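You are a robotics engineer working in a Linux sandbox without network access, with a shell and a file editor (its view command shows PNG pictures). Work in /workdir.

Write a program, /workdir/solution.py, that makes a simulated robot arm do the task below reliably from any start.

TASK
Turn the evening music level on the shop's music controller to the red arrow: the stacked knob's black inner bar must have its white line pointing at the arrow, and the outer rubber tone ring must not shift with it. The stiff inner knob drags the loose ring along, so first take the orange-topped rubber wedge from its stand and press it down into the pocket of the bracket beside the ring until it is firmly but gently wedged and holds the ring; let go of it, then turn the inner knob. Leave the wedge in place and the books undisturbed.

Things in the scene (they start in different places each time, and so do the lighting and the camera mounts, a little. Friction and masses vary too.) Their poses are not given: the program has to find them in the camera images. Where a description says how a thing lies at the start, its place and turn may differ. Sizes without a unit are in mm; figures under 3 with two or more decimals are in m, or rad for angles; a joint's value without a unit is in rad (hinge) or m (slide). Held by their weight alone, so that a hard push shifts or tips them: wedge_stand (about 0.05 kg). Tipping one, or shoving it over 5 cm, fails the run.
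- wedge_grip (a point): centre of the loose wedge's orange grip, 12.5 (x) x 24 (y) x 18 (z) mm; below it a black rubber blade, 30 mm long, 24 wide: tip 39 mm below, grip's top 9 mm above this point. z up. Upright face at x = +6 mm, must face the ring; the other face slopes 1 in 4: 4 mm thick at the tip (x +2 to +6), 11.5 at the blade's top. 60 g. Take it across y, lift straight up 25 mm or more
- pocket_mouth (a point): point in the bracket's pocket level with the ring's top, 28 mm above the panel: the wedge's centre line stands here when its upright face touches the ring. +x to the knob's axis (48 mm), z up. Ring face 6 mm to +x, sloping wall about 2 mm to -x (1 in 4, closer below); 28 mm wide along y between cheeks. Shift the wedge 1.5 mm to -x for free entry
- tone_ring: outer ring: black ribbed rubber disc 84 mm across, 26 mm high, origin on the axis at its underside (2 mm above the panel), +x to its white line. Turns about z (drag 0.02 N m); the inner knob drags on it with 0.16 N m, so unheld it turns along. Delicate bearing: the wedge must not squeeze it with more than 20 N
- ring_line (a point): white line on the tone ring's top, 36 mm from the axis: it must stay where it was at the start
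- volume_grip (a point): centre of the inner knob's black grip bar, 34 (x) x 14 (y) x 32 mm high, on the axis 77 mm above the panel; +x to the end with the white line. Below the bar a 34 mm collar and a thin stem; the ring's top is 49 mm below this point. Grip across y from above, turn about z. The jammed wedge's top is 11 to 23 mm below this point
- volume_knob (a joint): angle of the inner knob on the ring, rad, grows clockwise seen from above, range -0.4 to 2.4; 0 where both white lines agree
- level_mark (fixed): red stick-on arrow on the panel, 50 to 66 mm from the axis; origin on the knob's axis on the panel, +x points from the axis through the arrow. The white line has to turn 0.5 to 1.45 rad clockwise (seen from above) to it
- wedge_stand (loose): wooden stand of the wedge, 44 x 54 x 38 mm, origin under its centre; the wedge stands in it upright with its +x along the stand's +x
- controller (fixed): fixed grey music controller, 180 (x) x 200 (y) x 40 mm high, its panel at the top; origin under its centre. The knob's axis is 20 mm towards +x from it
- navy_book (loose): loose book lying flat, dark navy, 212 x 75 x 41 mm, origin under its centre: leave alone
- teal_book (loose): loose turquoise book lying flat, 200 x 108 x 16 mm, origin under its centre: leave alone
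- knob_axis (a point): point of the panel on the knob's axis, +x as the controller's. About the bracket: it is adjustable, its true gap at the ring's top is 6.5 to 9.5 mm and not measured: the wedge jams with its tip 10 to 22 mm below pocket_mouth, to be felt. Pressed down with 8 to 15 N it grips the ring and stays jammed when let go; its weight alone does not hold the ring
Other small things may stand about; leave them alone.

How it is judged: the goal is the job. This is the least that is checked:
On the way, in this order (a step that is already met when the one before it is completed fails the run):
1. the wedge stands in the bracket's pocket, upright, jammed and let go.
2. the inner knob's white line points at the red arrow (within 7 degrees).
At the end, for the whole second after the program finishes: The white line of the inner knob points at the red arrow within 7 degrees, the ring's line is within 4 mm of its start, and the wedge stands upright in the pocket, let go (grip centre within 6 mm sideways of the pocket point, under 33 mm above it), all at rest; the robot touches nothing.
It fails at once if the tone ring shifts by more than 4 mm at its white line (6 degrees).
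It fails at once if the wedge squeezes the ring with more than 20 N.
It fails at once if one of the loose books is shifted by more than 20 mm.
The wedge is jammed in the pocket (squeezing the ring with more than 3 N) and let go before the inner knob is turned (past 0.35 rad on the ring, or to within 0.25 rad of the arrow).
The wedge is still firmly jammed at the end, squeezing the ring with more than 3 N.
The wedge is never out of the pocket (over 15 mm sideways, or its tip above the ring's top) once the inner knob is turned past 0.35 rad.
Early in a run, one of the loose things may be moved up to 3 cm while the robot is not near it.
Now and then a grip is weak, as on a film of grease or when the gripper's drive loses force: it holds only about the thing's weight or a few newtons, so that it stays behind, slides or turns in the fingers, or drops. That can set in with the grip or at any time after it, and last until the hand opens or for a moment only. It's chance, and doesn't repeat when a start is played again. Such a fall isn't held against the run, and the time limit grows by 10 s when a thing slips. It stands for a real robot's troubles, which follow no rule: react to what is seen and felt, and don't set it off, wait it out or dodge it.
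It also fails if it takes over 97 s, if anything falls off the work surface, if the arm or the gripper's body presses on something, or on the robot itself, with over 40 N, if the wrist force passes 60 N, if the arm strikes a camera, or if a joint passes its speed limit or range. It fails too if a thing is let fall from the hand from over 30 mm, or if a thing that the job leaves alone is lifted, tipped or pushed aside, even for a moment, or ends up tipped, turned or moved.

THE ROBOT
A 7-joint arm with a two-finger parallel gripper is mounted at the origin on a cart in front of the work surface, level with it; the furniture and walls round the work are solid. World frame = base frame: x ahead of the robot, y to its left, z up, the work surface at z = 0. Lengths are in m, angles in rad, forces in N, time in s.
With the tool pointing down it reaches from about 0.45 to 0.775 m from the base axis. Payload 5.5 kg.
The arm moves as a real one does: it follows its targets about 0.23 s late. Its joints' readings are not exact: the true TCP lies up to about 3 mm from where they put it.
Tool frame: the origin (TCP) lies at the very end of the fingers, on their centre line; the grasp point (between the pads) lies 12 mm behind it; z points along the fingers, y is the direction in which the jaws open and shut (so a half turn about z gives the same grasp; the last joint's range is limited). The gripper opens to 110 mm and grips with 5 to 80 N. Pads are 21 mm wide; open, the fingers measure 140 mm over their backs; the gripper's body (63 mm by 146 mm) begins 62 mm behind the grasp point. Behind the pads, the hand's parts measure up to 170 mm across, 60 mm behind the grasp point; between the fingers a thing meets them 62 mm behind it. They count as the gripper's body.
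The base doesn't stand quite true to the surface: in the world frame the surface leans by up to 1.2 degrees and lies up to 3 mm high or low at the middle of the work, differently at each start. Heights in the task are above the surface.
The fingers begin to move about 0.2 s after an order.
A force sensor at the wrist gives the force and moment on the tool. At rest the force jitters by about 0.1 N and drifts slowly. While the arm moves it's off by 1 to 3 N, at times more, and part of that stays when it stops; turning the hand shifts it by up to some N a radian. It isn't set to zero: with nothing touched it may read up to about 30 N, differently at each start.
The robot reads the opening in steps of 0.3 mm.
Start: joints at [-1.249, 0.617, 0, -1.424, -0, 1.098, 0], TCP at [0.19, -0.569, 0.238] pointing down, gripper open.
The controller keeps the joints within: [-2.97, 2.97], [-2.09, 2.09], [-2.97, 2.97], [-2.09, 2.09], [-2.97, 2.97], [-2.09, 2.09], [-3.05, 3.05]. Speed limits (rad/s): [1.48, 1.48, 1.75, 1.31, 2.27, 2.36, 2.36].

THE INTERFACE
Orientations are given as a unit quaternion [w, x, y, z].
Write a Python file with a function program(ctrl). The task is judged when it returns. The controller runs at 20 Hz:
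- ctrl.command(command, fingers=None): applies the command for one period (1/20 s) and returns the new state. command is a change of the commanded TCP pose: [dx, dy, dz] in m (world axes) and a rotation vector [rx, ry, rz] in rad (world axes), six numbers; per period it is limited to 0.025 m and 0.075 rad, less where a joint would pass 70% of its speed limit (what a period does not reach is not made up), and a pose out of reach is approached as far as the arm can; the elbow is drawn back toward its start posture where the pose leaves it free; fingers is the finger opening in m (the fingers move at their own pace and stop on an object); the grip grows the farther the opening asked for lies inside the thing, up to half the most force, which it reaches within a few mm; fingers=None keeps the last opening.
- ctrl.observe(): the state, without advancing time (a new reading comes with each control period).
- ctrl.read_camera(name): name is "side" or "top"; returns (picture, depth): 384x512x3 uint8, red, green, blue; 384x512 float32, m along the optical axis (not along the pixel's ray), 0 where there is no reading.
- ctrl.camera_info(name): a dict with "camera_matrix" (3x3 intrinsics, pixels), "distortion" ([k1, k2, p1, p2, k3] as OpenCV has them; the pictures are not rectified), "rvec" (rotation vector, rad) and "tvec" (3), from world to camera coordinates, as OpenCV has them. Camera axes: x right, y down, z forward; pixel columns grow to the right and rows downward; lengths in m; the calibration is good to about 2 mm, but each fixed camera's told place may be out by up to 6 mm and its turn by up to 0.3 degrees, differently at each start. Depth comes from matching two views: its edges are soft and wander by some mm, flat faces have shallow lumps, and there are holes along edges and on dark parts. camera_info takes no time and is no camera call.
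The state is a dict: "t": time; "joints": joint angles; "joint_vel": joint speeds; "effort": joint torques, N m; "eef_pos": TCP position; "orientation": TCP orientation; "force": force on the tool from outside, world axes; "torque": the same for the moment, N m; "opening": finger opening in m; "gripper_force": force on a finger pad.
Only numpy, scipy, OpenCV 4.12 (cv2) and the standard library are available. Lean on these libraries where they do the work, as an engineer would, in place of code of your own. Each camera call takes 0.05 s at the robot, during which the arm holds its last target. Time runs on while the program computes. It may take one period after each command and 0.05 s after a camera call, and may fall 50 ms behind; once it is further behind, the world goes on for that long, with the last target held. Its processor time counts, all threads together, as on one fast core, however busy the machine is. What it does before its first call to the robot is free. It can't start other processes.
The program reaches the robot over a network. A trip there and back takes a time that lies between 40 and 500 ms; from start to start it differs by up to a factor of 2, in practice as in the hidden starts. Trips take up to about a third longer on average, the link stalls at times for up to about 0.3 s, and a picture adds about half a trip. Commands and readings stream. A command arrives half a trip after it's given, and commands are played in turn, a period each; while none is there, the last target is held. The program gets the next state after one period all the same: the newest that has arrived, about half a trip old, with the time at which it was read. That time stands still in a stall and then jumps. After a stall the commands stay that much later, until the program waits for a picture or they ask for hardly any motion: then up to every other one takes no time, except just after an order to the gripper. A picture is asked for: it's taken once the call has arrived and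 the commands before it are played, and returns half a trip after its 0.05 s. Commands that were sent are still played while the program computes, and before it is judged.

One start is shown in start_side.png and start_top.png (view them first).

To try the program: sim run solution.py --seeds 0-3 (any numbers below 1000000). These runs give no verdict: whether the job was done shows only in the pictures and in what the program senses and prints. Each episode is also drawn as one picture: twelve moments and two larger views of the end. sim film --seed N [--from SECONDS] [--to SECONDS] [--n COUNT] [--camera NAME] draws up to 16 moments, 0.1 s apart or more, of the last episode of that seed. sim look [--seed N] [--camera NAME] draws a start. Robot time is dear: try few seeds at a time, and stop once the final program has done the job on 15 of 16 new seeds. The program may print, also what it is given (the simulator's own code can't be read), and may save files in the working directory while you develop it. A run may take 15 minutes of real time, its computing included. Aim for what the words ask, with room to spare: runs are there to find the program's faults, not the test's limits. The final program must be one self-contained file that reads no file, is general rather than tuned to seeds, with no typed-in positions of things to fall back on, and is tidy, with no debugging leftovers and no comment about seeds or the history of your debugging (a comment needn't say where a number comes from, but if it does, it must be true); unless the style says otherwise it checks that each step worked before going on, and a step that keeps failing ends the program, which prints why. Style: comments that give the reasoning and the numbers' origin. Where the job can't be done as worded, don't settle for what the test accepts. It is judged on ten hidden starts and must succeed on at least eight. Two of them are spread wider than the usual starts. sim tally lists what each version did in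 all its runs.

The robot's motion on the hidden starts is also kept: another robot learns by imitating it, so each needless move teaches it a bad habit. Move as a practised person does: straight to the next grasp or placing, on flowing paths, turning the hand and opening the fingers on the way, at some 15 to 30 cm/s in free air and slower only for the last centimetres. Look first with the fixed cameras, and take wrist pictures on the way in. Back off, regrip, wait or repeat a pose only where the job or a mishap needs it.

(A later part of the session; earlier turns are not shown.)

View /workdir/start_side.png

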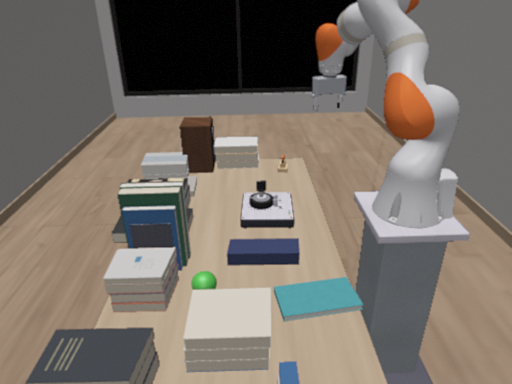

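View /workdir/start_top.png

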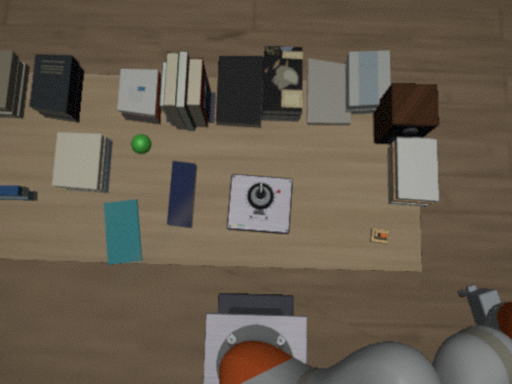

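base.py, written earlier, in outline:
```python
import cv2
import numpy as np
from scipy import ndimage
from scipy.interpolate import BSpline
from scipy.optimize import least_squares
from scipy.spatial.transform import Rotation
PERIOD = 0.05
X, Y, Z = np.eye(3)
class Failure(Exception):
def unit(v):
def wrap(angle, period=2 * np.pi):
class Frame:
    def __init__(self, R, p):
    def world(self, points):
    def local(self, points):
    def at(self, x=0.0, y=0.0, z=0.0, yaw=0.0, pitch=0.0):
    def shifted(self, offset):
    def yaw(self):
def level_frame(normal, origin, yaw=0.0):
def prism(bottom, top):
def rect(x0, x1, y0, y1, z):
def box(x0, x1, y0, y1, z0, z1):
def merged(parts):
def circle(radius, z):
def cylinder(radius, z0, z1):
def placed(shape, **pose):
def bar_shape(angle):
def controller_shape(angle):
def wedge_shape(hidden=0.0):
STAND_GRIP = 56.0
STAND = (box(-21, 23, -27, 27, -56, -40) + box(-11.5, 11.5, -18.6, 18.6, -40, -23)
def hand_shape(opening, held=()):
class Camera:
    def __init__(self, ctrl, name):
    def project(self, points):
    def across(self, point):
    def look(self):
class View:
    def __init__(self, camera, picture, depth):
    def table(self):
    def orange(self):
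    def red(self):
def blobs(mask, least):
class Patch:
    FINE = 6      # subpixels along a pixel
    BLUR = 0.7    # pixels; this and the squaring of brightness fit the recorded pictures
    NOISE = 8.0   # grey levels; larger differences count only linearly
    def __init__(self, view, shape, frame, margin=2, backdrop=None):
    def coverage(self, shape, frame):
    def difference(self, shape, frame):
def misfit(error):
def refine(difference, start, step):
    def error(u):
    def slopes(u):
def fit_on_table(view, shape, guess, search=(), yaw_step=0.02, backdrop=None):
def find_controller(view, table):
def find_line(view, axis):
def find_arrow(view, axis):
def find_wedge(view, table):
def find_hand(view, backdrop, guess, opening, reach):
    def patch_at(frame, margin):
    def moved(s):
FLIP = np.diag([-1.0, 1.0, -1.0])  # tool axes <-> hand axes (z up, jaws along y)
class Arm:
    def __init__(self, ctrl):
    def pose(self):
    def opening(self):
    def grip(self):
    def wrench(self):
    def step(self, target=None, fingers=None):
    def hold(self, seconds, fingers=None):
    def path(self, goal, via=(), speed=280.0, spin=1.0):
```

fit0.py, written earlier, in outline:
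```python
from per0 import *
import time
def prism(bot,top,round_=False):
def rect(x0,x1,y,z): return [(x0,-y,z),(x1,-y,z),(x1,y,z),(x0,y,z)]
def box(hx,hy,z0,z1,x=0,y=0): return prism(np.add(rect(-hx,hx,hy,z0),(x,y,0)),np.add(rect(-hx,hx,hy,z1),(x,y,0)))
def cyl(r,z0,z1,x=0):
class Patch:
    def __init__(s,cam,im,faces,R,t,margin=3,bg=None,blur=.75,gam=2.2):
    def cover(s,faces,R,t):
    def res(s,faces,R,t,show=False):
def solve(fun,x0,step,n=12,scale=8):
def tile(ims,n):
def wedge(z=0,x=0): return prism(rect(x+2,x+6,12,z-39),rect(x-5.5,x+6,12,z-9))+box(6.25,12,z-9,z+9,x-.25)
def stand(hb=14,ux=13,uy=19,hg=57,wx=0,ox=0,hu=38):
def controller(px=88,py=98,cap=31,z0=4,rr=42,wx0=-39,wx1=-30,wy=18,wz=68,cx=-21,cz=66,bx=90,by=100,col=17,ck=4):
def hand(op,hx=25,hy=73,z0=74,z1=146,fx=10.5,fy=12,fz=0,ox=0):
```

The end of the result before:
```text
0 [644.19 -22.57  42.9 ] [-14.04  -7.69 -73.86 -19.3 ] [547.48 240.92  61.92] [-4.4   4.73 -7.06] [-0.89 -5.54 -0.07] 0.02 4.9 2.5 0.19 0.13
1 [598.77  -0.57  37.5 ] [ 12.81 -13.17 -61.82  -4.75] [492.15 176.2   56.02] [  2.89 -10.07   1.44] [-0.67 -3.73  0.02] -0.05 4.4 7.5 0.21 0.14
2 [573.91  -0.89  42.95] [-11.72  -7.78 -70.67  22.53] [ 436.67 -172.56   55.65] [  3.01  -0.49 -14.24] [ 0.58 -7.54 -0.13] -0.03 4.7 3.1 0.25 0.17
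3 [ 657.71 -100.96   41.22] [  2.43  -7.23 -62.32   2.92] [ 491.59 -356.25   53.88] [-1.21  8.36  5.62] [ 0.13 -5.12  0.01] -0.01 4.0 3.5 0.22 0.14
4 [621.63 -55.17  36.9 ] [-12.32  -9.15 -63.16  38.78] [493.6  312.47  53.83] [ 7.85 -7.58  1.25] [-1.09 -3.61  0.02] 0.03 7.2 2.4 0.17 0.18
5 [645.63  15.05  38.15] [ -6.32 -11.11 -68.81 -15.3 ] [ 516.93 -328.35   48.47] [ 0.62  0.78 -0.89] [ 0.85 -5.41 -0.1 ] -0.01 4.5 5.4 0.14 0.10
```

```bash
cd /workdir; cat > e2body.py <<'E'
TAG='e2'
def program(c):
    c=Rec(c)
    try: run(c)
    finally: print(c.save())
def run(c):
    np.set_printoptions(precision=2,suppress=True,linewidth=160)
    arm=Arm(c);top,side=Camera(c,'top'),Camera(c,'side')
    vt,vs=top.look(),side.look();Tt,Ts=vt.table(),vs.table()
    ax,line=find_controller(vt,Tt);ar=find_arrow(vt,ax);w=find_wedge(vt,Tt)
    on=lambda f,h:Ts.at(*Ts.local(f.p)[:2],h,f.yaw)
    a2,e=fit_on_table(vs,controller_shape(line),on(ax,40),[(x,y,0) for x in(-8,0,8) for y in (-14,0,14)])
    a2=Frame(ax.R,a2.p-[0,4,0]);g=a2.at(*ax.local(w.p),w.yaw-ax.yaw)
    hov=w.at(z=40);s=arm.target.p
    az=np.linspace(np.arctan2(s[1],s[0]),np.arctan2(w.p[1],w.p[0]),5)[1:-1]
    c.tag='go';arm.move(hov,[(550*np.cos(a),550*np.sin(a),220) for a in az]+[w.world([0,0,140])],fingers=46);arm.hold(.35)
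    v=side.look();top.look();arm.state=c.observe();p,e=find_hand(v,vs,arm.pose,arm.opening,12);off=p-arm.pose.p;print('off',off,e)
    w2,e2=fit_on_table(v,STAND,g,yaw_step=.06);print('stand',w2.p-g.p,e2)
    gr=Frame(w.R,g.p-off).at(z=-6)
    c.tag='down';arm.move(gr,speed=80,fingers=36);arm.hold(.6)
    c.tag='close'
    for f in np.arange(36,25,-.4):arm.step(fingers=f)
    for f in np.arange(25,19,-.1):arm.step(fingers=f)
    arm.hold(.5)
    pk=a2.at(-48,0,28)
    hov=pk.shifted(-off).at(-1.8,0,33+14)
    c.tag='carry';arm.move(hov,[gr.world([0,0,90]),hov.world([0,0,30])]);arm.hold(.35)
    v=side.look();top.look();arm.state=c.observe();p,e=find_hand(v,vs,arm.pose.shifted(off),arm.opening,4);off2=p-arm.pose.p;print('off',off2,e)
    off=(off+2*off2)/3;hov=pk.shifted(-off).at(-1.8,0,33+4)
    c.tag='near';arm.move(hov,speed=30);f0=arm.hold(.8);f0=arm.hold(.4);c.notes['mouth']=hov.at(z=-4).p;c.notes['R']=hov.R;c.save()
    c.tag='in'
    while True:
        lead=(arm.pose.p-arm.target.p)[2]
        f=arm.wrench-f0
        arm.step(arm.target.at(z=-min(.08,max(0,(9-f[2])/12-lead))))
        if f[2]>7 or hov.local(arm.target.p)[2]<-28:break
    c.tag='hold';arm.hold(1.2);c.save();side.look()
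    c.tag='more'
    for i in range(60):
        arm.step(arm.target.at(z=-.02))
        if (arm.wrench-f0)[2]>11:break
    arm.hold(1);c.save()
    c.tag='relax'
    for f in np.arange(22,25,.1):arm.step(fingers=f)
    arm.hold(.6,44)
    kn=a2.shifted(-off).at(z=70,yaw=line)
    c.tag='toknob';arm.move(kn,[arm.target.world([0,0,25])],speed=100);f0=arm.hold(.6);f0=arm.hold(.3)
    c.tag='kclose'
    for f in np.arange(24,11,-.4):arm.step(fingers=f)
    arm.hold(.6);c.tag='turn';R0=arm.target
    for a in np.r_[np.linspace(0,ar-line,50),[ar-line]*30]:
        f=(arm.wrench-f0)[:3]*[1,1,0];arm.step(Frame(R0.at(yaw=a).R,arm.target.p+f*.002))
    print('axis',arm.target.p-kn.p);c.tag='out'
    arm.hold(.6,36);arm.move(arm.target.at(z=60),speed=150);arm.hold(.4);side.look()
E
cat base.py devlog.py e2body.py > e2.py; sim run e2.py --seeds 2-2
cat > v5.py <<'E'
import pickle,numpy as np,sys
np.set_printoptions(precision=2,suppress=True,linewidth=200)
d=pickle.load(open(sys.argv[1],'rb'));every=dict(a.split('=') for a in sys.argv[2:]);last=None
m=d['notes'].get('mouth',np.zeros(3));R=d['notes'].get('R',np.eye(3))
for i,(tag,c,f,s) in enumerate(d['log']):
    w=np.r_[s['force']@R,s['torque']@R*100]
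    if tag!=last and tag in('close','in','kclose','grasp','knob') or i==0:w0=np.mean([np.r_[x[3]['force']@R,x[3]['torque']@R*100] for x in d['log'][max(i-4,0):i+2]],0)
    last=tag
    if tag in every and i%int(every[tag])==0:print(tag,'%.2f'%s['t'],(c[:3]-m)@R,'%.2f'%c[5],(s['eef_pos']*1e3-m)@R,(w-w0)[:3],np.round((w-w0)[3:],1),f and round(f,1),'%.1f %.2f'%(s['opening']*1e3,s['gripper_force']))
E
python3 v5.py data/e2_*.pkl close=2 carry=6 in=6 hold=6 more=5 relax=3 kclose=3 turn=4
```

```text
seed 2: ran (38.12 s, 0.55 s of it while the program computed)
  peaks (forces smoothed over 0.04 s; joint_speed as a share of its limit): {'wrist_N': 12.02, 'joint_speed': 0.46}
  printed:
    off [  7.87  -5.45 -12.03] 1.7185639786396845
    stand [ 0.35 -2.08 -0.03] 3.3856643581499313
    off [  7.01  -4.02 -10.81] 1.7796228786294268
    axis [-0.58 -0.4   0.  ]
    /workdir/data/e2_5488.7.pkl
seed 2 drawn, picture: /workdir/pics/film_10_2.png
1 run
close 6.30 [ -50.44 -194.9   -50.2 ] 1.64 [ -50.44 -194.9   -50.12] [ 0.33 -0.12 -0.1 ] [-0.4  0.3  0.4] 35.6 35.9 0.00
close 6.39 [ -50.44 -194.9   -50.2 ] 1.64 [ -50.44 -194.9   -50.16] [ 0.16 -0.16 -0.05] [0.  0.1 0.1] 34.8 35.9 0.00
close 6.50 [ -50.44 -194.9   -50.2 ] 1.64 [ -50.45 -194.9   -50.19] [ 0.05 -0.34 -0.14] [ 0.2 -0.2 -0.2] 34.0 35.9 0.00
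close 6.60 [ -50.44 -194.9   -50.2 ] 1.64 [ -50.45 -194.9   -50.19] [-0.04 -0.34 -0.13] [ 0.5 -0.9  0.2] 33.2 35.9 0.00
close 6.69 [ -50.44 -194.9   -50.2 ] 1.64 [ -50.44 -194.9   -50.2 ] [ 0.03 -0.19  0.17] [-0.7  0.4 -0.1] 32.4 35.3 0.00
close 6.80 [ -50.44 -194.9   -50.2 ] 1.64 [ -50.45 -194.91  -50.2 ] [ 0.18 -0.16 -0.08] [-1.   0.1  0. ] 31.6 34.5 0.00
close 6.90 [ -50.44 -194.9   -50.2 ] 1.64 [ -50.45 -194.9   -50.2 ] [ 0.1  -0.15 -0.03] [ 0.2 -0.1 -0.3] 30.8 33.6 0.00
close 6.99 [ -50.44 -194.9   -50.2 ] 1.64 [ -50.45 -194.9   -50.2 ] [ 0.02 -0.22  0.21] [-0.5 -0.6  0.3] 30.0 33.1 0.00
close 7.10 [ -50.44 -194.9   -50.2 ] 1.64 [ -50.44 -194.91  -50.2 ] [-0.02 -0.16 -0.03] [ 0.2 -0.6  1. ] 29.2 32.2 0.00
close 7.20 [ -50.44 -194.9   -50.2 ] 1.64 [ -50.45 -194.91  -50.2 ] [ 0.19 -0.32  0.09] [-0.  -0.3  0.5] 28.4 31.4 0.00
close 7.29 [ -50.44 -194.9   -50.2 ] 1.64 [ -50.44 -194.91  -50.2 ] [ 0.03 -0.21  0.07] [ 0.8 -0.4 -0. ] 27.6 30.6 0.00
close 7.40 [ -50.44 -194.9   -50.2 ] 1.64 [ -50.45 -194.91  -50.2 ] [ 0.   -0.26  0.18] [-0.1 -0.6 -0.9] 26.8 29.7 0.00
close 7.49 [ -50.44 -194.9   -50.2 ] 1.64 [ -50.45 -194.9   -50.2 ] [ 0.07 -0.1   0.14] [ 0.1 -0.4  0.3] 26.0 28.9 0.00
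close 7.60 [ -50.44 -194.9   -50.2 ] 1.64 [ -50.45 -194.9   -50.2 ] [-0.02 -0.07  0.11] [-0.   0.2  0.7] 25.2 28.1 0.00
close 7.70 [ -50.44 -194.9   -50.2 ] 1.64 [ -50.45 -194.9   -50.2 ] [ 0.09  0.12 -0.1 ] [ 0.2 -0.2 -0.7] 24.9 27.2 0.00
close 7.80 [ -50.44 -194.9   -50.2 ] 1.64 [ -50.44 -194.9   -50.2 ] [ 0.03 -0.17  0.16] [-0.1  0.  -0.4] 24.7 26.4 0.00
close 7.90 [ -50.44 -194.9   -50.2 ] 1.64 [ -50.45 -194.91  -50.2 ] [-0.15 -0.1  -0.14] [ 0.1 -0.4  0.5] 24.5 25.9 0.00
close 8.00 [ -50.44 -194.9   -50.2 ] 1.64 [ -50.45 -194.9   -50.2 ] [ 0.23 -0.16 -0.03] [-1.  -0.8  0.3] 24.3 25.0 0.00
close 8.10 [ -50.44 -194.9   -50.2 ] 1.64 [ -50.43 -194.91  -50.19] [ 0.3  -0.36  0.54] [-3.5 -3.  -1.2] 24.1 24.7 0.10
close 8.19 [ -50.44 -194.9   -50.2 ] 1.64 [ -50.42 -194.92  -50.19] [ 0.45 -0.23  0.21] [-5.7 -4.3 -0.8] 23.9 24.7 0.16
close 8.30 [ -50.44 -194.9   -50.2 ] 1.64 [ -50.42 -194.92  -50.19] [ 0.2  -0.26  0.53] [-5.9 -4.3 -0.2] 23.7 24.5 0.16
close 8.40 [ -50.44 -194.9   -50.2 ] 1.64 [ -50.42 -194.92  -50.19] [ 0.31 -0.28  0.3 ] [-5.3 -4.6 -0.4] 23.5 24.2 0.16
close 8.50 [ -50.44 -194.9   -50.2 ] 1.64 [ -50.42 -194.92  -50.19] [ 0.3  -0.27  0.31] [-4.8 -3.7  0.4] 23.3 24.2 2.09
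close 8.60 [ -50.44 -194.9   -50.2 ] 1.64 [ -50.42 -194.92  -50.19] [ 0.27 -0.39  0.42] [-5.2 -3.9 -0. ] 23.1 23.9 8.10
close 8.70 [ -50.44 -194.9   -50.2 ] 1.64 [ -50.41 -194.92  -50.19] [ 0.3  -0.35  0.41] [-4.1 -4.1 -1.2] 22.9 23.9 14.40
close 8.80 [ -50.44 -194.9   -50.2 ] 1.64 [ -50.42 -194.92  -50.19] [ 0.16 -0.23  0.31] [-3.3 -3.1 -0.3] 22.7 23.9 20.92
close 8.90 [ -50.44 -194.9   -50.2 ] 1.64 [ -50.42 -194.91  -50.19] [ 0.3  -0.12  0.18] [-1.7 -3.5 -0.4] 22.5 23.9 27.50
close 9.00 [ -50.44 -194.9   -50.2 ] 1.64 [ -50.43 -194.91  -50.19] [ 0.28 -0.12  0.34] [-0.9 -3.5 -0.3] 22.3 23.6 34.09
close 9.10 [ -50.44 -194.9   -50.2 ] 1.64 [ -50.42 -194.91  -50.19] [ 0.25 -0.11  0.33] [-0.8 -2.6 -1.1] 22.1 23.6 40.00
close 9.20 [ -50.44 -194.9   -50.2 ] 1.64 [ -50.42 -194.91  -50.19] [ 0.12 -0.06  0.4 ] [ 0.2 -2.5  0.5] 21.9 23.6 40.00
close 9.29 [ -50.44 -194.9   -50.2 ] 1.64 [ -50.42 -194.91  -50.19] [ 0.25 -0.19  0.23] [-0.2 -3.  -0.3] 21.7 23.6 40.00
close 9.40 [ -50.44 -194.9   -50.2 ] 1.64 [ -50.42 -194.9   -50.19] [ 0.21 -0.08  0.38] [ 0.6 -3.2 -0.2] 21.5 23.6 40.00
close 9.50 [ -50.44 -194.9   -50.2 ] 1.64 [ -50.43 -194.91  -50.19] [0.34 0.07 0.27] [ 1.3 -2.8  0.5] 21.3 23.6 40.00
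close 9.59 [ -50.44 -194.9   -50.2 ] 1.64 [ -50.42 -194.9   -50.19] [ 0.12 -0.12  0.36] [ 0.3 -2.9  0. ] 21.1 23.6 40.00
close 9.70 [ -50.44 -194.9   -50.2 ] 1.64 [ -50.42 -194.91  -50.19] [ 0.17 -0.03  0.4 ] [ 0.7 -3.  -0.9] 20.9 23.6 40.00
close 9.80 [ -50.44 -194.9   -50.2 ] 1.64 [ -50.43 -194.9   -50.19] [ 0.35 -0.07  0.4 ] [ 1.2 -3.1  0.3] 20.7 23.6 40.00
close 9.90 [ -50.44 -194.9   -50.2 ] 1.64 [ -50.42 -194.9   -50.19] [0.16 0.01 0.45] [ 1.6 -3.4  0.3] 20.5 23.6 40.00
close 10.00 [ -50.44 -194.9   -50.2 ] 1.64 [ -50.42 -194.9   -50.19] [ 0.18 -0.02  0.38] [ 1.5 -3.9 -0.3] 20.3 23.6 40.00
close 10.09 [ -50.44 -194.9   -50.2 ] 1.64 [ -50.42 -194.9   -50.19] [ 0.26 -0.13  0.4 ] [ 1.5 -3.6 -0.3] 20.1 23.6 40.00
close 10.20 [ -50.44 -194.9   -50.2 ] 1.64 [ -50.42 -194.9   -50.19] [ 0.15 -0.05  0.48] [ 2.2 -3.   0.2] 19.9 23.6 40.00
close 10.29 [ -50.44 -194.9   -50.2 ] 1.64 [ -50.43 -194.9   -50.19] [ 0.17 -0.    0.08] [ 2.6 -3.4 -0.3] 19.7 23.6 40.00
close 10.39 [ -50.44 -194.9   -50.2 ] 1.64 [ -50.42 -194.89  -50.19] [0.22 0.15 0.37] [ 2.3 -3.3 -0.2] 19.5 23.6 40.00
close 10.50 [ -50.44 -194.9   -50.2 ] 1.64 [ -50.42 -194.9   -50.19] [0.19 0.02 0.34] [ 2.7 -4.3 -0.2] 19.3 23.6 40.00
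close 10.60 [ -50.44 -194.9   -50.2 ] 1.64 [ -50.42 -194.9   -50.19] [0.08 0.02 0.36] [ 2.8 -3.9  0.8] 19.1 23.6 40.00
close 10.70 [ -50.44 -194.9   -50.2 ] 1.64 [ -50.42 -194.9   -50.19] [0.38 0.19 0.28] [ 3.4 -2.9  0.6] 19.1 23.6 40.00
close 10.80 [ -50.44 -194.9   -50.2 ] 1.64 [ -50.42 -194.9   -50.19] [0.19 0.05 0.4 ] [ 3.7 -3.6 -0.2] 19.1 23.6 40.00
close 10.89 [ -50.44 -194.9   -50.2 ] 1.64 [ -50.42 -194.9   -50.19] [ 0.34 -0.01  0.45] [ 4.  -3.1  0.8] 19.1 23.6 40.00
close 11.00 [ -50.44 -194.9   -50.2 ] 1.64 [ -50.42 -194.89  -50.19] [0.26 0.15 0.28] [ 4.5 -3.  -0.4] 19.1 23.6 40.00
close 11.10 [ -50.44 -194.9   -50.2 ] 1.64 [ -50.43 -194.9   -50.19] [0.2  0.16 0.21] [ 4.2 -2.7  0. ] 19.1 23.6 40.00
carry 11.20 [ -50.44 -194.9   -49.75] 1.64 [ -50.42 -194.89  -50.19] [0.23 0.24 0.42] [ 5.2 -3.4 -0.2] 19.1 23.6 40.00
carry 11.50 [ -49.8  -192.37  -23.51] 1.58 [ -50.49 -194.89  -49.48] [-0.16 -0.38 -1.3 ] [0.  0.  0.7] 19.1 23.6 40.00
carry 11.80 [ -38.93 -149.54   31.79] 1.39 [ -49.77 -192.49  -28.5 ] [-1.31 -1.42 -0.81] [-6.4  2.5 -0.4] 19.1 23.6 40.00
carry 12.10 [-19.46 -72.84  42.39] 1.19 [ -40.16 -159.     19.78] [-0.36 -0.61 -0.42] [-8.8  4.7 -0.4] 19.1 23.6 40.00
carry 12.40 [-2.99 -7.97 29.87] 1.04 [-22.08 -89.25  39.45] [-0.42  1.23  1.16] [-2.7  7.6 -3. ] 19.1 23.6 40.00
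carry 12.70 [-0.75  0.83 14.88] 1.04 [ -5.79 -23.08  32.22] [1.18 0.3  0.96] [ 8.4  7.5 -2.8] 19.1 23.6 40.00
carry 13.00 [-0.75  0.83 14.8 ] 1.04 [-1.32 -1.68 17.68] [ 0.29 -0.12 -1.24] [-0.4 11.4 -2.3] 19.1 23.6 40.00
in 15.63 [0.   0.   3.76] 1.04 [-0.02 -0.01  3.98] [-0.11  0.14 -0.01] [-0.6  0.6  0.1] 19.1 23.6 40.00
in 15.93 [0.   0.   3.28] 1.04 [-0.02 -0.01  3.8 ] [0.01 0.25 0.1 ] [ 0.2 -0.3 -0.4] 19.1 23.6 40.00
in 16.23 [0.  0.  2.8] 1.04 [-0.03 -0.    3.36] [ 0.23 -0.1   0.25] [ 0.1 -0.2 -0.5] 19.1 23.6 40.00
in 16.53 [0.   0.   2.32] 1.04 [-0.02 -0.01  2.88] [ 0.14 -0.05  0.14] [ 0.3  0.3 -0.4] 19.1 23.6 40.00
in 16.83 [0.   0.   1.84] 1.04 [-0.03 -0.    2.4 ] [ 0.24 -0.13  0.08] [-0.   0.4 -0.8] 19.1 23.6 40.00
in 17.13 [0.   0.   1.36] 1.04 [-0.02 -0.01  1.92] [ 0.07 -0.19 -0.2 ] [-0.5  0.6 -0.8] 19.1 23.6 40.00
in 17.43 [0.   0.   0.88] 1.04 [-0.02 -0.    1.44] [-0.03 -0.28 -0.15] [-0.3 -0.8 -0.2] 19.1 23.6 40.00
in 17.73 [0.  0.  0.4] 1.04 [-0.02 -0.    0.96] [ 0.06 -0.29 -0.14] [-1.  -0.2  0.1] 19.1 23.6 40.00
in 18.03 [ 0.    0.   -0.08] 1.04 [-0.02 -0.01  0.48] [ 0.04 -0.37  0.12] [-0.5 -1.  -1.2] 19.1 23.6 40.00
in 18.33 [ 0.    0.   -0.56] 1.04 [-0.02 -0.    0.  ] [ 0.11  0.04 -0.02] [-0.1  0.3 -0.1] 19.1 23.6 40.00
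in 18.62 [ 0.    0.   -1.04] 1.04 [-0.03 -0.01 -0.46] [ 0.17 -0.09  0.13] [-0.   0.  -0.2] 19.1 23.6 40.00
in 18.93 [ 0.    0.   -1.52] 1.04 [-0.02 -0.   -0.96] [0.09 0.03 0.18] [ 0.1  0.5 -0.4] 19.1 23.6 40.00
in 19.23 [ 0.  0. -2.] 1.04 [-0.02 -0.01 -1.44] [ 0.07 -0.03  0.01] [-0.  -0.1  0.1] 19.1 23.6 40.00
in 19.52 [ 0.    0.   -2.48] 1.04 [-0.03 -0.01 -1.9 ] [ 0.15  0.07 -0.04] [-0.5  0.3 -0.5] 19.1 23.6 40.00
in 19.82 [ 0.    0.   -2.96] 1.04 [-0.02 -0.01 -2.38] [ 0.03 -0.    0.04] [ 0.2 -0.6 -0.2] 19.1 23.6 40.00
in 20.13 [ 0.    0.   -3.44] 1.04 [-0.01 -0.   -2.85] [-0.36 -0.01  1.86] [-2.1  7.2  0. ] 19.1 23.6 40.00
in 20.43 [ 0.    0.   -3.46] 1.04 [ 0.04  0.01 -3.2 ] [-1.18 -0.31  6.09] [-4.1 22.8  0.2] 19.1 23.6 40.00
hold 20.73 [ 0.    0.   -3.47] 1.04 [ 0.05  0.01 -3.3 ] [-1.51 -0.45  6.89] [-6.1 28.   0.4] 19.1 23.6 40.00
hold 21.02 [ 0.    0.   -3.47] 1.04 [ 0.06  0.01 -3.32] [-1.38 -0.27  7.26] [-5.3 26.8 -0.1] 19.1 23.6 40.00
hold 21.33 [ 0.    0.   -3.47] 1.04 [ 0.06  0.01 -3.32] [-1.45 -0.34  7.42] [-6.2 27.7 -0.5] 19.1 23.6 40.00
hold 21.62 [ 0.    0.   -3.47] 1.04 [ 0.06  0.   -3.32] [-1.34 -0.39  7.22] [-8.2 27.6 -0.2] 19.1 23.6 40.00
more 22.40 [ 0.    0.   -3.57] 1.04 [ 0.07 -0.   -3.32] [-1.33 -0.69  7.25] [-11.4  25.6  -0.9] 19.1 23.6 40.00
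more 22.64 [ 0.    0.   -3.67] 1.04 [ 0.07  0.   -3.36] [-1.4  -0.66  8.12] [-11.1  28.7  -0.7] 19.1 23.6 40.00
more 22.90 [ 0.    0.   -3.77] 1.04 [ 0.08  0.01 -3.44] [-1.67 -0.69  8.9 ] [-9.9 32.   0.3] 19.1 23.6 40.00
more 23.15 [ 0.    0.   -3.87] 1.04 [ 0.09  0.01 -3.52] [-1.87 -0.76 10.23] [-10.2  35.3  -0.5] 19.1 23.6 40.00
more 23.40 [ 0.    0.   -3.97] 1.04 [ 0.1   0.02 -3.6 ] [-2.04 -0.43 11.06] [-10.2  39.5   0.2] 19.1 23.6 40.01
more 23.65 [ 0.    0.   -3.97] 1.04 [ 0.11  0.02 -3.67] [-2.17 -0.49 12.18] [-9.5 42.9 -0. ] 19.1 23.6 40.01
more 23.90 [ 0.    0.   -3.97] 1.04 [ 0.12  0.02 -3.7 ] [-2.49 -0.72 12.55] [-9.  44.3  0.2] 19.1 23.6 40.01
more 24.15 [ 0.    0.   -3.97] 1.04 [ 0.12  0.03 -3.71] [-2.36 -0.68 12.48] [-9.3 45.4 -0.9] 19.1 23.6 40.01
more 24.40 [ 0.    0.   -3.97] 1.04 [ 0.12  0.03 -3.71] [-2.4  -0.79 12.54] [-9.6 44.5 -1. ] 19.1 23.6 40.01
relax 24.45 [ 0.    0.   -3.97] 1.04 [ 0.12  0.03 -3.71] [-2.33 -0.74 12.69] [-10.4  44.8   0. ] 22.0 23.6 40.01
relax 24.60 [ 0.    0.   -3.97] 1.04 [ 0.12  0.02 -3.71] [-2.44 -0.74 12.62] [-9.7 45.  -0.6] 22.3 23.6 40.01
relax 24.75 [ 0.    0.   -3.97] 1.04 [ 0.12  0.02 -3.71] [-2.48 -0.72 12.56] [-10.5  45.   -1.2] 22.6 23.6 40.01
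relax 24.89 [ 0.    0.   -3.97] 1.04 [ 0.12  0.02 -3.71] [-2.21 -0.89 12.48] [-9.7 45.2 -0.2] 22.9 23.6 40.01
relax 25.05 [ 0.    0.   -3.97] 1.04 [ 0.12  0.02 -3.71] [-2.34 -0.82 12.51] [-9.9 44.6 -0.9] 23.2 23.6 40.01
relax 25.20 [ 0.    0.   -3.97] 1.04 [ 0.12  0.02 -3.71] [-2.48 -0.71 12.49] [-9.9 44.6 -0.9] 23.5 23.6 39.28
relax 25.35 [ 0.    0.   -3.97] 1.04 [ 0.12  0.03 -3.71] [-2.46 -0.73 12.41] [-9.6 45.1 -0. ] 23.8 23.9 29.92
relax 25.50 [ 0.    0.   -3.97] 1.04 [ 0.12  0.03 -3.71] [-2.44 -0.76 12.48] [-9.7 44.5 -1. ] 24.1 23.9 20.19
relax 25.65 [ 0.    0.   -3.97] 1.04 [ 0.12  0.02 -3.71] [-2.44 -0.68 12.31] [-9.6 44.  -0.5] 24.4 23.9 10.89
relax 25.80 [ 0.    0.   -3.97] 1.04 [ 0.08  0.   -3.82] [-0.46 -0.56  2.17] [-6.6  5.7 -0.7] 24.7 23.9 0.74
relax 25.94 [ 0.    0.   -3.97] 1.04 [-0.01 -0.   -3.96] [ 0.1  -0.24  0.86] [ 0.1  0.4 -0.5] 44.0 24.2 0.00
relax 26.10 [ 0.    0.   -3.97] 1.04 [-0.   -0.   -3.97] [ 0.12 -0.29  0.83] [ 0.2 -0.1 -0.1] 44.0 24.5 0.00
relax 26.25 [ 0.    0.   -3.97] 1.04 [-0.   -0.   -3.97] [ 0.1  -0.28  0.88] [ 0.1 -0.2 -0.4] 44.0 24.7 0.00
relax 26.40 [ 0.    0.   -3.97] 1.04 [-0.   -0.01 -3.97] [ 0.05 -0.29  0.76] [ 0.3  0.5 -0.3] 44.0 42.0 0.00
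kclose 28.50 [49.8  0.   9. ] 0.91 [49.79  0.    9.  ] [-0.05  0.03  0.23] [-0.7 -0.2 -0. ] 23.2 43.9 0.00
kclose 28.65 [49.8  0.   9. ] 0.91 [49.79 -0.    9.  ] [ 0.17 -0.04  0.  ] [-0.4 -0.4 -0.2] 22.0 43.9 0.00
kclose 28.79 [49.8  0.   9. ] 0.91 [49.8 -0.   9. ] [0.03 0.06 0.19] [-0.6 -0.2  0.7] 20.8 31.7 0.00
kclose 28.95 [49.8  0.   9. ] 0.91 [49.8 -0.   9. ] [ 0.04 -0.08  0.13] [-0.2 -0.1  0.1] 19.6 23.1 0.00
kclose 29.10 [49.8  0.   9. ] 0.91 [49.8 -0.   9. ] [0.16 0.03 0.09] [-0.4 -0.1 -0.7] 18.4 21.7 0.00
kclose 29.25 [49.8  0.   9. ] 0.91 [49.8 -0.   9. ] [-0.   -0.05  0.  ] [-0.  -0.8 -0.3] 17.2 20.3 0.00
kclose 29.40 [49.8  0.   9. ] 0.91 [49.8 -0.   9. ] [0.01 0.1  0.14] [-0.7 -0.6  0. ] 16.0 19.2 0.00
kclose 29.55 [49.8  0.   9. ] 0.91 [49.79  0.    9.  ] [0.1  0.02 0.11] [-0.1 -0.5  0.2] 14.8 18.1 0.00
kclose 29.69 [49.8  0.   9. ] 0.91 [49.8 -0.   9. ] [-0.03 -0.04  0.  ] [-0.3 -0.1 -0. ] 13.6 17.0 0.00
kclose 29.85 [49.8  0.   9. ] 0.91 [49.79 -0.    9.  ] [-0.02  0.16  0.07] [-0.2  0.4  0.5] 12.4 15.6 0.00
kclose 29.99 [49.8  0.   9. ] 0.91 [49.8  0.   9. ] [0.17 0.36 0.08] [12.9 -1.4 -0.7] 11.2 14.5 0.40
kclose 30.15 [49.8  0.   9. ] 0.91 [49.77  0.07  9.  ] [-0.42  1.12  0.31] [13.9  9.6 -0.5] 11.2 13.9 39.98
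kclose 30.30 [49.8  0.   9. ] 0.91 [49.77  0.07  9.  ] [-0.31  1.19  0.36] [13.6  9.5 -0.8] 11.2 13.9 39.98
kclose 30.45 [49.8  0.   9. ] 0.91 [49.76  0.07  9.  ] [-0.37  0.92  0.5 ] [14.   8.7 -0.9] 11.2 13.9 39.98
kclose 30.60 [49.8  0.   9. ] 0.91 [49.77  0.07  9.  ] [-0.35  1.1   0.24] [13.3  8.6 -0.9] 11.2 13.9 39.98
turn 30.80 [49.8   0.01  9.  ] 0.84 [49.77  0.07  9.  ] [-0.43  0.95  0.4 ] [13.6  8.9 -1.1] 11.2 13.9 39.98
turn 31.00 [49.79  0.02  9.  ] 0.75 [49.76  0.08  9.  ] [-0.52  0.84  0.68] [15.3 11.1  3.1] 11.2 13.9 39.98
turn 31.20 [49.79  0.02  9.  ] 0.66 [49.72  0.03  8.99] [-0.21 -0.05  0.76] [-3.  21.4  1.8] 11.2 13.9 39.98
turn 31.40 [49.78  0.02  9.  ] 0.57 [49.7  -0.02  8.98] [-1.17 -0.58  1.35] [-23.1  25.8   2.9] 11.2 13.9 39.98
turn 31.60 [49.77  0.01  9.  ] 0.48 [49.68 -0.09  8.98] [-1.13 -2.05  1.18] [-42.6  33.7   1.7] 11.2 13.9 39.98
turn 31.80 [49.77 -0.01  9.  ] 0.39 [49.65 -0.15  8.97] [-1.15 -3.02  1.74] [-60.7  42.5   2.2] 11.2 13.9 39.99
turn 32.00 [49.75 -0.03  9.  ] 0.30 [49.61 -0.21  8.97] [-2.22 -2.81  1.48] [-74.7  53.3   0.9] 11.2 13.9 39.99
turn 32.20 [49.73 -0.06  9.  ] 0.21 [49.57 -0.27  8.96] [-2.84 -2.97  1.98] [-88.2  66.    1.6] 11.2 13.9 39.99
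turn 32.40 [49.71 -0.08  9.  ] 0.12 [49.52 -0.34  8.96] [-3.   -4.05  2.34] [-99.2  78.8   0.2] 11.2 13.9 39.99
turn 32.60 [49.68 -0.12  9.  ] 0.04 [49.46 -0.4   8.96] [-3.28 -4.89  2.9 ] [-108.5   91.7   -1.2] 11.2 13.9 39.99
turn 32.80 [49.65 -0.16  9.  ] -0.05 [49.4  -0.45  8.95] [-3.75 -5.12  3.39] [-115.9  105.9   -0.6] 11.2 13.9 40.00
turn 33.00 [49.62 -0.2   9.  ] -0.14 [49.32 -0.5   8.94] [-4.33 -5.    3.8 ] [-120.6  119.3    0. ] 11.2 13.9 40.00
turn 33.20 [49.58 -0.24  9.  ] -0.19 [49.25 -0.55  8.94] [-4.42 -5.59  3.24] [-121.   134.1   -1.5] 11.2 13.9 40.00
turn 33.40 [49.54 -0.28  9.  ] -0.19 [49.17 -0.59  8.93] [-5.7  -5.33  4.25] [-123.9  146.8   -1. ] 11.2 13.9 40.00
turn 33.60 [49.49 -0.32  9.01] -0.19 [49.15 -0.63  8.93] [-5.32 -5.17  4.21] [-121.8  137.4   -1. ] 11.2 13.9 40.00
turn 33.79 [49.45 -0.37  9.01] -0.19 [49.13 -0.66  8.93] [-5.02 -5.08  4.16] [-114.5  133.6   -1.3] 11.2 13.9 40.00
turn 34.00 [49.41 -0.41  9.01] -0.19 [49.11 -0.69  8.94] [-4.51 -4.96  3.63] [-107.1  125.    -1.6] 11.2 13.9 39.99
turn 34.20 [49.38 -0.45  9.01] -0.19 [49.09 -0.7   8.94] [-4.04 -4.55  3.46] [-101.5  119.1   -1.9] 11.2 13.9 39.99
turn 34.40 [49.34 -0.48  9.01] -0.19 [49.08 -0.72  8.95] [-3.8  -4.2   3.15] [-95.6 111.6  -2. ] 11.2 13.9 39.99
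turn 34.60 [49.31 -0.51  9.01] -0.19 [49.06 -0.74  8.95] [-3.54 -4.04  2.95] [-89.5 105.7  -1. ] 11.2 13.9 39.99
```

View /workdir/pics/film_10_2.png

```bash
cd /workdir; cat > v6.py <<'E'
import pickle,sys
from base import *
from fit0 import tile
class C:
    def __init__(s,d):s.d=d
    def camera_info(s,n):return s.d['info'][n]
ims=[]
for f in sys.argv[1:]:
  d=pickle.load(open(f,'rb'));cam=Camera(C(d),'side')
  for tag,n,(im,z),s,i in d['pics']:
    if n=='side' and i:
        u,v=cam.project(s['eef_pos']*1e3-[0,0,15 if tag!='out' else 70])[0].astype(int);ims.append(cv2.resize(im[v-24:v+24,u-24:u+24],None,fx=10,fy=10,interpolation=cv2.INTER_CUBIC))
cv2.imwrite('pics/a.png',tile(ims,4))
E
python3 v6.py data/e2_*.pkl
```

View /workdir/pics/a.png

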